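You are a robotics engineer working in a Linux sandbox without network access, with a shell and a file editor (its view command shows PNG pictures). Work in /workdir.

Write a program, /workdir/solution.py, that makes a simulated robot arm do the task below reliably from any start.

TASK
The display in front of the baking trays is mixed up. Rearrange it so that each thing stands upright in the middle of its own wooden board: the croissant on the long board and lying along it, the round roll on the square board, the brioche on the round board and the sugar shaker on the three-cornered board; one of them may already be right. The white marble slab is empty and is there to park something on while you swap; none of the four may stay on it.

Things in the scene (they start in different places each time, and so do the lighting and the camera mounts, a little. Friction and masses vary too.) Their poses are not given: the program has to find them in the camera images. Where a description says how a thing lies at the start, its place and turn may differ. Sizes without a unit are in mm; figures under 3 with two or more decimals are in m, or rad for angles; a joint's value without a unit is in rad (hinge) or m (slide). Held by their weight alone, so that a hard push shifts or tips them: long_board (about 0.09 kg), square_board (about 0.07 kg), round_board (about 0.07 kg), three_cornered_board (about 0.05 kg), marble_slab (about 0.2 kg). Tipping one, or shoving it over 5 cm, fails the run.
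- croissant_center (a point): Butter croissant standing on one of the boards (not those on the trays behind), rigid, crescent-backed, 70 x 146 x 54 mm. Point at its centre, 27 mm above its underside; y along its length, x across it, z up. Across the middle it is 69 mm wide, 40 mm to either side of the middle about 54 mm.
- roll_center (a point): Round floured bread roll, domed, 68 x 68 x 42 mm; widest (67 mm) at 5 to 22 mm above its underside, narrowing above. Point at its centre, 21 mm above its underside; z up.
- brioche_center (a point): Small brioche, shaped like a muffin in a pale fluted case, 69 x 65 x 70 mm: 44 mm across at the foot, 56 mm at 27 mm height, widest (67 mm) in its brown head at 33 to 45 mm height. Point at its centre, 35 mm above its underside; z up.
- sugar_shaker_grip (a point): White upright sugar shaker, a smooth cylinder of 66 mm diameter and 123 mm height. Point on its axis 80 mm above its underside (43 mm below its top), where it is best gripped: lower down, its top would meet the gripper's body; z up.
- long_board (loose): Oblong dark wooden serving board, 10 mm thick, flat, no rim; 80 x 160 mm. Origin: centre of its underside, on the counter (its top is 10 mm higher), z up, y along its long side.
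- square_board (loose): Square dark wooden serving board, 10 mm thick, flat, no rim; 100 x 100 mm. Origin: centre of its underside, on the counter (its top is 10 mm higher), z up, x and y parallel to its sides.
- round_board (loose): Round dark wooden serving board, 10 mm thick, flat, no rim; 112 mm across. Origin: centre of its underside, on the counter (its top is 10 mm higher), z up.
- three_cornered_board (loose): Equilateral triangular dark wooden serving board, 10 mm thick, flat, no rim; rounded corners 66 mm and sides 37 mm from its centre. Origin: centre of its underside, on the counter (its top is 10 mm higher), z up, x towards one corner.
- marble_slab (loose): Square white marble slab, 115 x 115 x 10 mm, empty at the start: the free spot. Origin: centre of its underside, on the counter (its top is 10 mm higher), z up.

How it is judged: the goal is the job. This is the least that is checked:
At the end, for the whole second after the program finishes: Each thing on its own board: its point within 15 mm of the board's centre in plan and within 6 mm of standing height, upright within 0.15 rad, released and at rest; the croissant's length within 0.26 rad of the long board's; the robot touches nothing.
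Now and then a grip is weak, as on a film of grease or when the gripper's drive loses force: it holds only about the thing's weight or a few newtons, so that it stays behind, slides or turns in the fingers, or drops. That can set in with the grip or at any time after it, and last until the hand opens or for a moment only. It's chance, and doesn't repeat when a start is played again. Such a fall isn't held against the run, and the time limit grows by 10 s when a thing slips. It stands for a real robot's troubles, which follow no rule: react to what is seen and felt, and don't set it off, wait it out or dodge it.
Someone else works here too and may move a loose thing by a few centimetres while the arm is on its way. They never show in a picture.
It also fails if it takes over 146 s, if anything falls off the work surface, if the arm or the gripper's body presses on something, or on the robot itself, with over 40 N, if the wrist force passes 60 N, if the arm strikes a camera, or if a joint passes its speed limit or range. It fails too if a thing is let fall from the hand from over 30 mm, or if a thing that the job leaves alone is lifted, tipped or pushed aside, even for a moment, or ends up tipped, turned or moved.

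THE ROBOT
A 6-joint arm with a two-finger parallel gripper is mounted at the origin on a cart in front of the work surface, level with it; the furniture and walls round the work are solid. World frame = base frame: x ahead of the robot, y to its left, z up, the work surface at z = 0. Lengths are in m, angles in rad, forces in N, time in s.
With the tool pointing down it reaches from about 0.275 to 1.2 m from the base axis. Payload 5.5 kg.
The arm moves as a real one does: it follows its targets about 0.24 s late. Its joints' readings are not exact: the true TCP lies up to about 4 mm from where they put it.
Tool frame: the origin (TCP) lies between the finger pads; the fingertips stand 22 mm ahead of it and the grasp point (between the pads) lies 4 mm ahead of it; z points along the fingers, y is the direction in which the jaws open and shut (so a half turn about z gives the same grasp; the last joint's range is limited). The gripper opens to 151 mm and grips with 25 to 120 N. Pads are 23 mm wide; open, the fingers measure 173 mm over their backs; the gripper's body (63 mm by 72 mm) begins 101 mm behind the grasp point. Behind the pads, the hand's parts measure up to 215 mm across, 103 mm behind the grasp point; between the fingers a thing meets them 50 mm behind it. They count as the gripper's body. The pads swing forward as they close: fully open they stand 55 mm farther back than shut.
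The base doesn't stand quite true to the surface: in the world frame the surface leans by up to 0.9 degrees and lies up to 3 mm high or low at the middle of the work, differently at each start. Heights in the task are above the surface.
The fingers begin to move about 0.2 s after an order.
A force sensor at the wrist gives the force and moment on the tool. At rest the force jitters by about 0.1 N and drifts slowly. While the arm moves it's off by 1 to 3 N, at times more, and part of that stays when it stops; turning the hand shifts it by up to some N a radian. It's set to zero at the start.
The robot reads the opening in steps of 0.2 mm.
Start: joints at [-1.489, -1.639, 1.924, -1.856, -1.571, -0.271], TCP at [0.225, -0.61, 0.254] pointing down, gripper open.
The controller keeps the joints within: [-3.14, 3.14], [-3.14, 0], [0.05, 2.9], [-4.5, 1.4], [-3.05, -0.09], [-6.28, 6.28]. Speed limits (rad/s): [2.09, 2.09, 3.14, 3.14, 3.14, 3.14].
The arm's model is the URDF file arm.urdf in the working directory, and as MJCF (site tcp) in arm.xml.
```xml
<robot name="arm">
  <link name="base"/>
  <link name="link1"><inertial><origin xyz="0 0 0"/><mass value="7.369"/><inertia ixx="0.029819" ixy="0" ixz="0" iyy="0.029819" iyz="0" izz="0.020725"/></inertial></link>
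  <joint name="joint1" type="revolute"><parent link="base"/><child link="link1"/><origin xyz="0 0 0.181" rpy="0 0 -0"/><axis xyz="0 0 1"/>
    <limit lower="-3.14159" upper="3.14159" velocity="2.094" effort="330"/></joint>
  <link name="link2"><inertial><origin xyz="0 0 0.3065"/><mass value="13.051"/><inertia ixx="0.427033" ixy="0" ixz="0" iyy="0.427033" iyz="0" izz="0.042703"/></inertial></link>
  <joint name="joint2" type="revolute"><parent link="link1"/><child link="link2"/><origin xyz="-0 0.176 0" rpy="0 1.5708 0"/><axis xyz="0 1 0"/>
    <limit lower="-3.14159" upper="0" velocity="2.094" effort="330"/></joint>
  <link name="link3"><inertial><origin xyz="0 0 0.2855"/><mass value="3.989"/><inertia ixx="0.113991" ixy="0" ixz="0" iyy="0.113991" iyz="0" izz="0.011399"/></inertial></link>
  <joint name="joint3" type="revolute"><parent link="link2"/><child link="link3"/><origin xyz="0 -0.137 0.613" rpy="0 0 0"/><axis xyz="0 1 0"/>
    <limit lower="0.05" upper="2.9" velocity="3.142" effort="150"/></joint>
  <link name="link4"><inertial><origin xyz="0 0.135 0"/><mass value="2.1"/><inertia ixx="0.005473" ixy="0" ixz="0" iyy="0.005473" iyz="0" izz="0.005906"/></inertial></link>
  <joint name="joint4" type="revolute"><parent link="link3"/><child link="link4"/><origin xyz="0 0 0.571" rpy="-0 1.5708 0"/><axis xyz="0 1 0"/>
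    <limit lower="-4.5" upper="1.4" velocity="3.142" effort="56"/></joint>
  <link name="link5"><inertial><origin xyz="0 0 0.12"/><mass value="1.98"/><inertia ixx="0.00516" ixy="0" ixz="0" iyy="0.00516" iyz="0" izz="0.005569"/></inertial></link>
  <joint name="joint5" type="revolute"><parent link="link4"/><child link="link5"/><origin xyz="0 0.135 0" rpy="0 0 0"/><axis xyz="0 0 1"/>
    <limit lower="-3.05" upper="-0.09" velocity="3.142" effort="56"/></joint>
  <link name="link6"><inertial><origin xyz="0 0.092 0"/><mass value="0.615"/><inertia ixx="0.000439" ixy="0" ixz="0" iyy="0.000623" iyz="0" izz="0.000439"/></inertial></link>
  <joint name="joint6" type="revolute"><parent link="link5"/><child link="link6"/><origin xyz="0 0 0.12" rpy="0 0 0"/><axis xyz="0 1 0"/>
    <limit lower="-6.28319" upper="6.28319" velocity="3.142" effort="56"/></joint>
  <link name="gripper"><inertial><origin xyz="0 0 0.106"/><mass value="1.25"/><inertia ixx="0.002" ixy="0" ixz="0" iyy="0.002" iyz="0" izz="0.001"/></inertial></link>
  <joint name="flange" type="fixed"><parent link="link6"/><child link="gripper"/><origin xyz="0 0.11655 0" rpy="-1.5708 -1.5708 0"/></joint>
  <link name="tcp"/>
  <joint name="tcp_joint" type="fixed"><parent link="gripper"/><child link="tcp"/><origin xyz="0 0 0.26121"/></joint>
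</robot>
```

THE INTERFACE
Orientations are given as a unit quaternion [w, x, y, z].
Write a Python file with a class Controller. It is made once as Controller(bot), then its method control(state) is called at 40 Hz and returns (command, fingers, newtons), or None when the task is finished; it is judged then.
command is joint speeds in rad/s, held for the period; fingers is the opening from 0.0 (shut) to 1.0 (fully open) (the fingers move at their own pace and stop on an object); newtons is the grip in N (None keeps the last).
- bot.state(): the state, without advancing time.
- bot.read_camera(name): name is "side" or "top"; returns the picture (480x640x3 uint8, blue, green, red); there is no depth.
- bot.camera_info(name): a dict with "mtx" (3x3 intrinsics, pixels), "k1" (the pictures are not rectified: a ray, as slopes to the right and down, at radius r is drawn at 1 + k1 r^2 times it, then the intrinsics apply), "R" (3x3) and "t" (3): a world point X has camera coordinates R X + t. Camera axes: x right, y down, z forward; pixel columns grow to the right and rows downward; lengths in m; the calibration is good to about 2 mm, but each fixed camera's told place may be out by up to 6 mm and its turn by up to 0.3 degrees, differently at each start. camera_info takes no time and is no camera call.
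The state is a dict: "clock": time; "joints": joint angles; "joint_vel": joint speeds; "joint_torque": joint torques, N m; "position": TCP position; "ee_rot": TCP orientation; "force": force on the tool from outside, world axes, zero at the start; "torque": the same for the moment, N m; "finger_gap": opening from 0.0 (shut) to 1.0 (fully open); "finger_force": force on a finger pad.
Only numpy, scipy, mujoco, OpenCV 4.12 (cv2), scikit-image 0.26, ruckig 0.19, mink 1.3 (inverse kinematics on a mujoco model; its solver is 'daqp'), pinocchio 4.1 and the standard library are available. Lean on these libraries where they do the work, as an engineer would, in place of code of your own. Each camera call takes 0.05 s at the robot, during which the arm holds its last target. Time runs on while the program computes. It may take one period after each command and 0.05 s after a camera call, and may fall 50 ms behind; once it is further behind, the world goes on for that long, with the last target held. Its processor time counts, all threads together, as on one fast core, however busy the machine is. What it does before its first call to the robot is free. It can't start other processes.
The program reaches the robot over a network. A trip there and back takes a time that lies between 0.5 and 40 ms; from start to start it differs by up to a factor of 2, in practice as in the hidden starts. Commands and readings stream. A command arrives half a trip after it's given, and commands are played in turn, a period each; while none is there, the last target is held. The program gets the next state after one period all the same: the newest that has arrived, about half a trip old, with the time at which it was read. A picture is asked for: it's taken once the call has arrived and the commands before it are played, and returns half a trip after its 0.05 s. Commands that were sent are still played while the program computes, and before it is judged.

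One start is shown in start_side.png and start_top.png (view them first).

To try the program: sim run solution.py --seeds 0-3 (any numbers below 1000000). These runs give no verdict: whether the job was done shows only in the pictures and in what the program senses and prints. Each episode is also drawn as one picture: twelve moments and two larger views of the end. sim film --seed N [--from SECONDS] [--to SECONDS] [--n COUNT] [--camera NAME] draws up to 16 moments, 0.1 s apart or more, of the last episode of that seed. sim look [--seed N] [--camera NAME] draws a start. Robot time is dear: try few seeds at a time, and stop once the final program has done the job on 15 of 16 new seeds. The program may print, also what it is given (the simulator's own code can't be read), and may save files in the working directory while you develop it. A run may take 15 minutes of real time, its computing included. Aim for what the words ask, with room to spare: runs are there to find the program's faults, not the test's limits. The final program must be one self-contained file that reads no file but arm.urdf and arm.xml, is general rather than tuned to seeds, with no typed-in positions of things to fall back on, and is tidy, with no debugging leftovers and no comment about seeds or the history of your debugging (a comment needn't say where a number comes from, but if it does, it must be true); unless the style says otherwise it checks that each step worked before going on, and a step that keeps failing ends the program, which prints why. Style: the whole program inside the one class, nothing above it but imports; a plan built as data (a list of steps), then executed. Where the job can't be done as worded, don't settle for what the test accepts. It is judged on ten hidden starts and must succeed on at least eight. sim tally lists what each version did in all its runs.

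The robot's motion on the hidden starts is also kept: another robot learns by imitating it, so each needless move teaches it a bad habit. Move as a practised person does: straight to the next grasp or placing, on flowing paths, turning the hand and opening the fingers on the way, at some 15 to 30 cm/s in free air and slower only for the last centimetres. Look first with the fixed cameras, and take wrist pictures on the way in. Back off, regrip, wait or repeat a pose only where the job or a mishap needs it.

```bash
cd /workdir; ls -la; cat arm.xml; sim --help; nproc
```

View /workdir/start_side.png

View /workdir/start_top.png

```text
total 760
drwxr-xr-x  3 agent agent   4096 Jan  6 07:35 .
drwxr-xr-x 23 root  root    4096 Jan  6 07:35 ..
-rw-r--r--  1 agent agent   2863 Jan  1  1970 arm.urdf
-rw-r--r--  1 agent agent   1917 Jan  1  1970 arm.xml
drwxr-xr-x  2 agent agent   4096 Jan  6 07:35 pics
-rw-r--r--  1 agent agent 419050 Jan  1  1970 start_side.png
-rw-r--r--  1 agent agent 332848 Jan  1  1970 start_top.png
<mujoco model="arm">
  <compiler angle="radian" eulerseq="XYZ"/>
  <worldbody>
    <body name="link1" pos="0 0 0.181" euler="0 0 -0">
      <joint name="joint1" axis="0 0 1" range="-3.14159 3.14159" armature="7.42"/>
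      <inertial pos="0 0 0" mass="7.369" fullinertia="0.029819 0.029819 0.020725 0 0 0"/>
      <body name="link2" pos="-0 0.176 0" euler="0 1.5708 0">
        <joint name="joint2" axis="0 1 0" range="-3.14159 0" armature="7.43"/>
        <inertial pos="0 0 0.3065" mass="13.051" fullinertia="0.427033 0.427033 0.042703 0 0 0"/>
        <body name="link3" pos="0 -0.137 0.613" euler="0 0 0">
          <joint name="joint3" axis="0 1 0" range="0.05 2.9" armature="2.79"/>
          <inertial pos="0 0 0.2855" mass="3.989" fullinertia="0.113991 0.113991 0.011399 0 0 0"/>
          <body name="link4" pos="0 0 0.571" euler="-0 1.5708 0">
            <joint name="joint4" axis="0 1 0" range="-4.5 1.4" armature="0.85"/>
            <inertial pos="0 0.135 0" mass="2.1" fullinertia="0.005473 0.005473 0.005906 0 0 0"/>
            <body name="link5" pos="0 0.135 0" euler="0 0 0">
              <joint name="joint5" axis="0 0 1" range="-3.05 -0.09" armature="0.842"/>
              <inertial pos="0 0 0.12" mass="1.98" fullinertia="0.00516 0.00516 0.005569 0 0 0"/>
              <body name="link6" pos="0 0 0.12" euler="0 0 0">
                <joint name="joint6" axis="0 1 0" range="-6.28319 6.28319" armature="0.833"/>
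                <inertial pos="0 0.092 0" mass="0.615" fullinertia="0.000439 0.000623 0.000439 0 0 0"/>
                <body name="gripper" pos="0 0.11655 0" euler="-1.5708 -1.5708 0">
                  <inertial pos="0 0 0.106" mass="1.25" diaginertia="0.002 0.002 0.001"/>
                  <site name="tcp" pos="0 0 0.26121"/>
                </body>
              </body>
            </body>
          </body>
        </body>
      </body>
    </body>
  </worldbody>
</mujoco>usage: sim [-h] {run,look,film,tally} ...

positional arguments:
  {run,look,film,tally}

options:
  -h, --help            show this help message and exit
4
```

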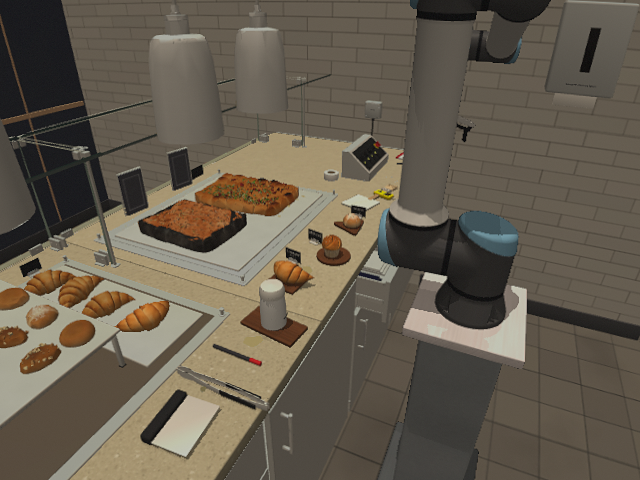

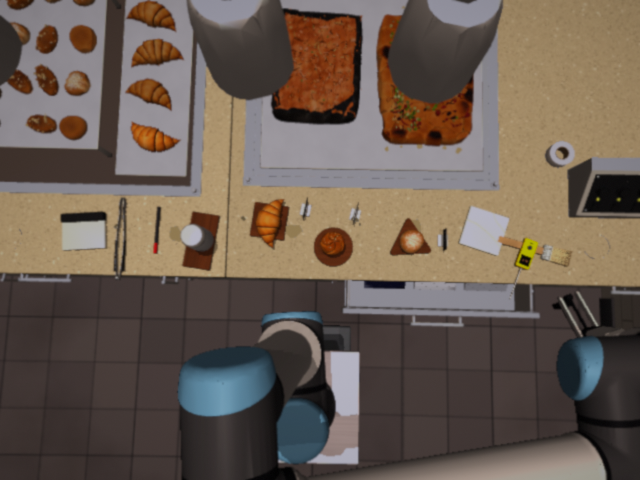

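```bash
cd /workdir; for c in run look film tally; do sim $c --help; done; ls pics; sim look --seed 1; sim look --seed 2 --camera top; ls -la pics
```

```text
usage: sim run [-h] [--seeds SEEDS] [--film] program

positional arguments:
  program

options:
  -h, --help     show this help message and exit
  --seeds SEEDS
  --film
usage: sim look [-h] [--seed SEED] [--camera CAMERA]

options:
  -h, --help       show this help message and exit
  --seed SEED
  --camera CAMERA
usage: sim film [-h] [--seed SEED] [--from START] [--to STOP] [--n N]
                [--camera CAMERA]

options:
  -h, --help       show this help message and exit
  --seed SEED
  --from START
  --to STOP
  --n N
  --camera CAMERA
usage: sim tally [-h] [program]

positional arguments:
  program

options:
  -h, --help  show this help message and exit
picture: /workdir/pics/look_1.png
picture: /workdir/pics/look_2.png
total 744
drwxr-xr-x 2 agent agent   4096 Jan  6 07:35 .
drwxr-xr-x 3 agent agent   4096 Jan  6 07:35 ..
-rw-r--r-- 1 agent agent 410763 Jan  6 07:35 look_1.png
-rw-r--r-- 1 agent agent 337382 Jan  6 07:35 look_2.png
```

```bash
cd /workdir; mkdir -p data; cat > cap.py <<'E'
import numpy as np, pickle, os, time
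class Controller:
    def __init__(s,bot):
        d={}
        for c in ('top','side'):
            d[c]=[bot.read_camera(c) for _ in range(2)]; d[c+'_i']=bot.camera_info(c)
        d['st']=bot.state()
        n=len(os.listdir('/workdir/data'))
        pickle.dump(d,open('/workdir/data/s%d.pkl'%n,'wb'))
        print(n,d['top_i'],d['side_i'],d['st'])
    def control(s,st): return None
E
time sim run cap.py --seeds 0-1; ls data pics
```

View /workdir/pics/look_1.png

View /workdir/pics/look_2.png

```text
seed 0: ran (1.5 s)
  peaks (forces smoothed over 0.04 s; joint_speed as a share of its limit): {'wrist_N': 0.03, 'joint_speed': 0.0}
  printed:
    1 {'mtx': array([[498.92105006,   0.        , 319.36537717],
           [  0.        , 498.92105006, 240.43468892],
           [  0.        ,   0.        ,   1.        ]]), 'k1': 0.03659323942465943, 'R': array([[ 0.00264541, -0.99997602, -0.0064002 ],
           [-0.99207578, -0.00182044, -0.12562776],
           [ 0.1256131 ,  0.00668182, -0.9920568 ]]), 't': array([-0.02670518,  0.48642173,  1.37916088])} {'mtx': array([[417.39535574,   0.        , 319.3866426 ],
           [  0.        , 417.39535574, 236.94000371],
           [  0.        ,   0.        ,   1.        ]]), 'k1': -0.054750905989904404, 'R': array([[-0.91598334, -0.40089812, -0.01597579],
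           [-0.18146571,  0.44947349, -0.87466781],
           [ 0.35783337, -0.79828208, -0.48445949]]), 't': array([0.40088225, 0.18003618, 1.1647    ])} {'clock': 0.2, 'joints': array([-1.48899946, -1.63870068,  1.92420013, -1.85629904, -1.57080129,
           -0.2710015 ]), 'joint_vel': array([-0.00084332,  0.00089863, -0.00156702,  0.00195853, -0.00030836,
           -0.00028073]), 'joint_torque': array([-2.66027347e-01, -3.99168799e+01, -4.72775324e+01, -4.53281186e+00,
           -2.51605434e-02, -3.49704905e-03]), 'position': array([ 0.22458818, -0.60998375,  0.2540111 ]), 'ee_rot': array([ 2.83785175e-06,  8.20221060e-01, -5.72046688e-01, -8.73478816e-07]), 'force': array([-0.15826476, -0.03006592, -0.17745459]), 'torque': array([0.00284663, 0.00521106, 0.00039298]), 'finger_force': 0.0, 'finger_gap': 1.0000596816976128}
seed 1: ran (1.5 s)
  peaks (forces smoothed over 0.04 s; joint_speed as a share of its limit): {'wrist_N': 0.03, 'joint_speed': 0.0}
  printed:
    0 {'mtx': array([[498.92105006,   0.        , 319.36537717],
           [  0.        , 498.92105006, 240.43468892],
           [  0.        ,   0.        ,   1.        ]]), 'k1': 0.03659323942465943, 'R': array([[-0.01915973, -0.99980164,  0.00543929],
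           [-0.99577735,  0.01859353, -0.08989854],
           [ 0.08977958, -0.00713875, -0.99593608]]), 't': array([-0.03410665,  0.45367923,  1.38825875])} {'mtx': array([[417.39535574,   0.        , 319.3866426 ],
           [  0.        , 417.39535574, 236.94000371],
           [  0.        ,   0.        ,   1.        ]]), 'k1': -0.054750905989904404, 'R': array([[-0.92290084, -0.38500129,  0.0052963 ],
           [-0.19609819,  0.45814761, -0.86697536],
           [ 0.33136014, -0.80117088, -0.49832287]]), 't': array([0.39818934, 0.17949902, 1.18592417])} {'clock': 0.2, 'joints': array([-1.48899964, -1.63869879,  1.92419981, -1.85630052, -1.57080293,
           -0.2710012 ]), 'joint_vel': array([-0.00027319, -0.00132197, -0.00422579, -0.00016162,  0.00202478,
           -0.00362285]), 'joint_torque': array([ 5.01566559e-01, -4.06096579e+01, -4.71372652e+01, -4.48938690e+00,
            1.48312291e-02, -1.68046877e-02]), 'position': array([ 0.22458752, -0.60998471,  0.2540103 ]), 'ee_rot': array([ 3.32637348e-06,  8.20220921e-01, -5.72046887e-01, -1.53319562e-06]), 'force': array([-0.04802041, -0.0410487 , -0.13611822]), 'torque': array([ 0.00532943, -0.00440546,  0.00043842]), 'finger_force': 0.0, 'finger_gap': 1.0000596816976128}
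2 run
data:
s0.pkl
s1.pkl

pics:
look_1.png
look_2.png

real	0m6.720s
user	0m0.038s
sys	0m0.004s
```

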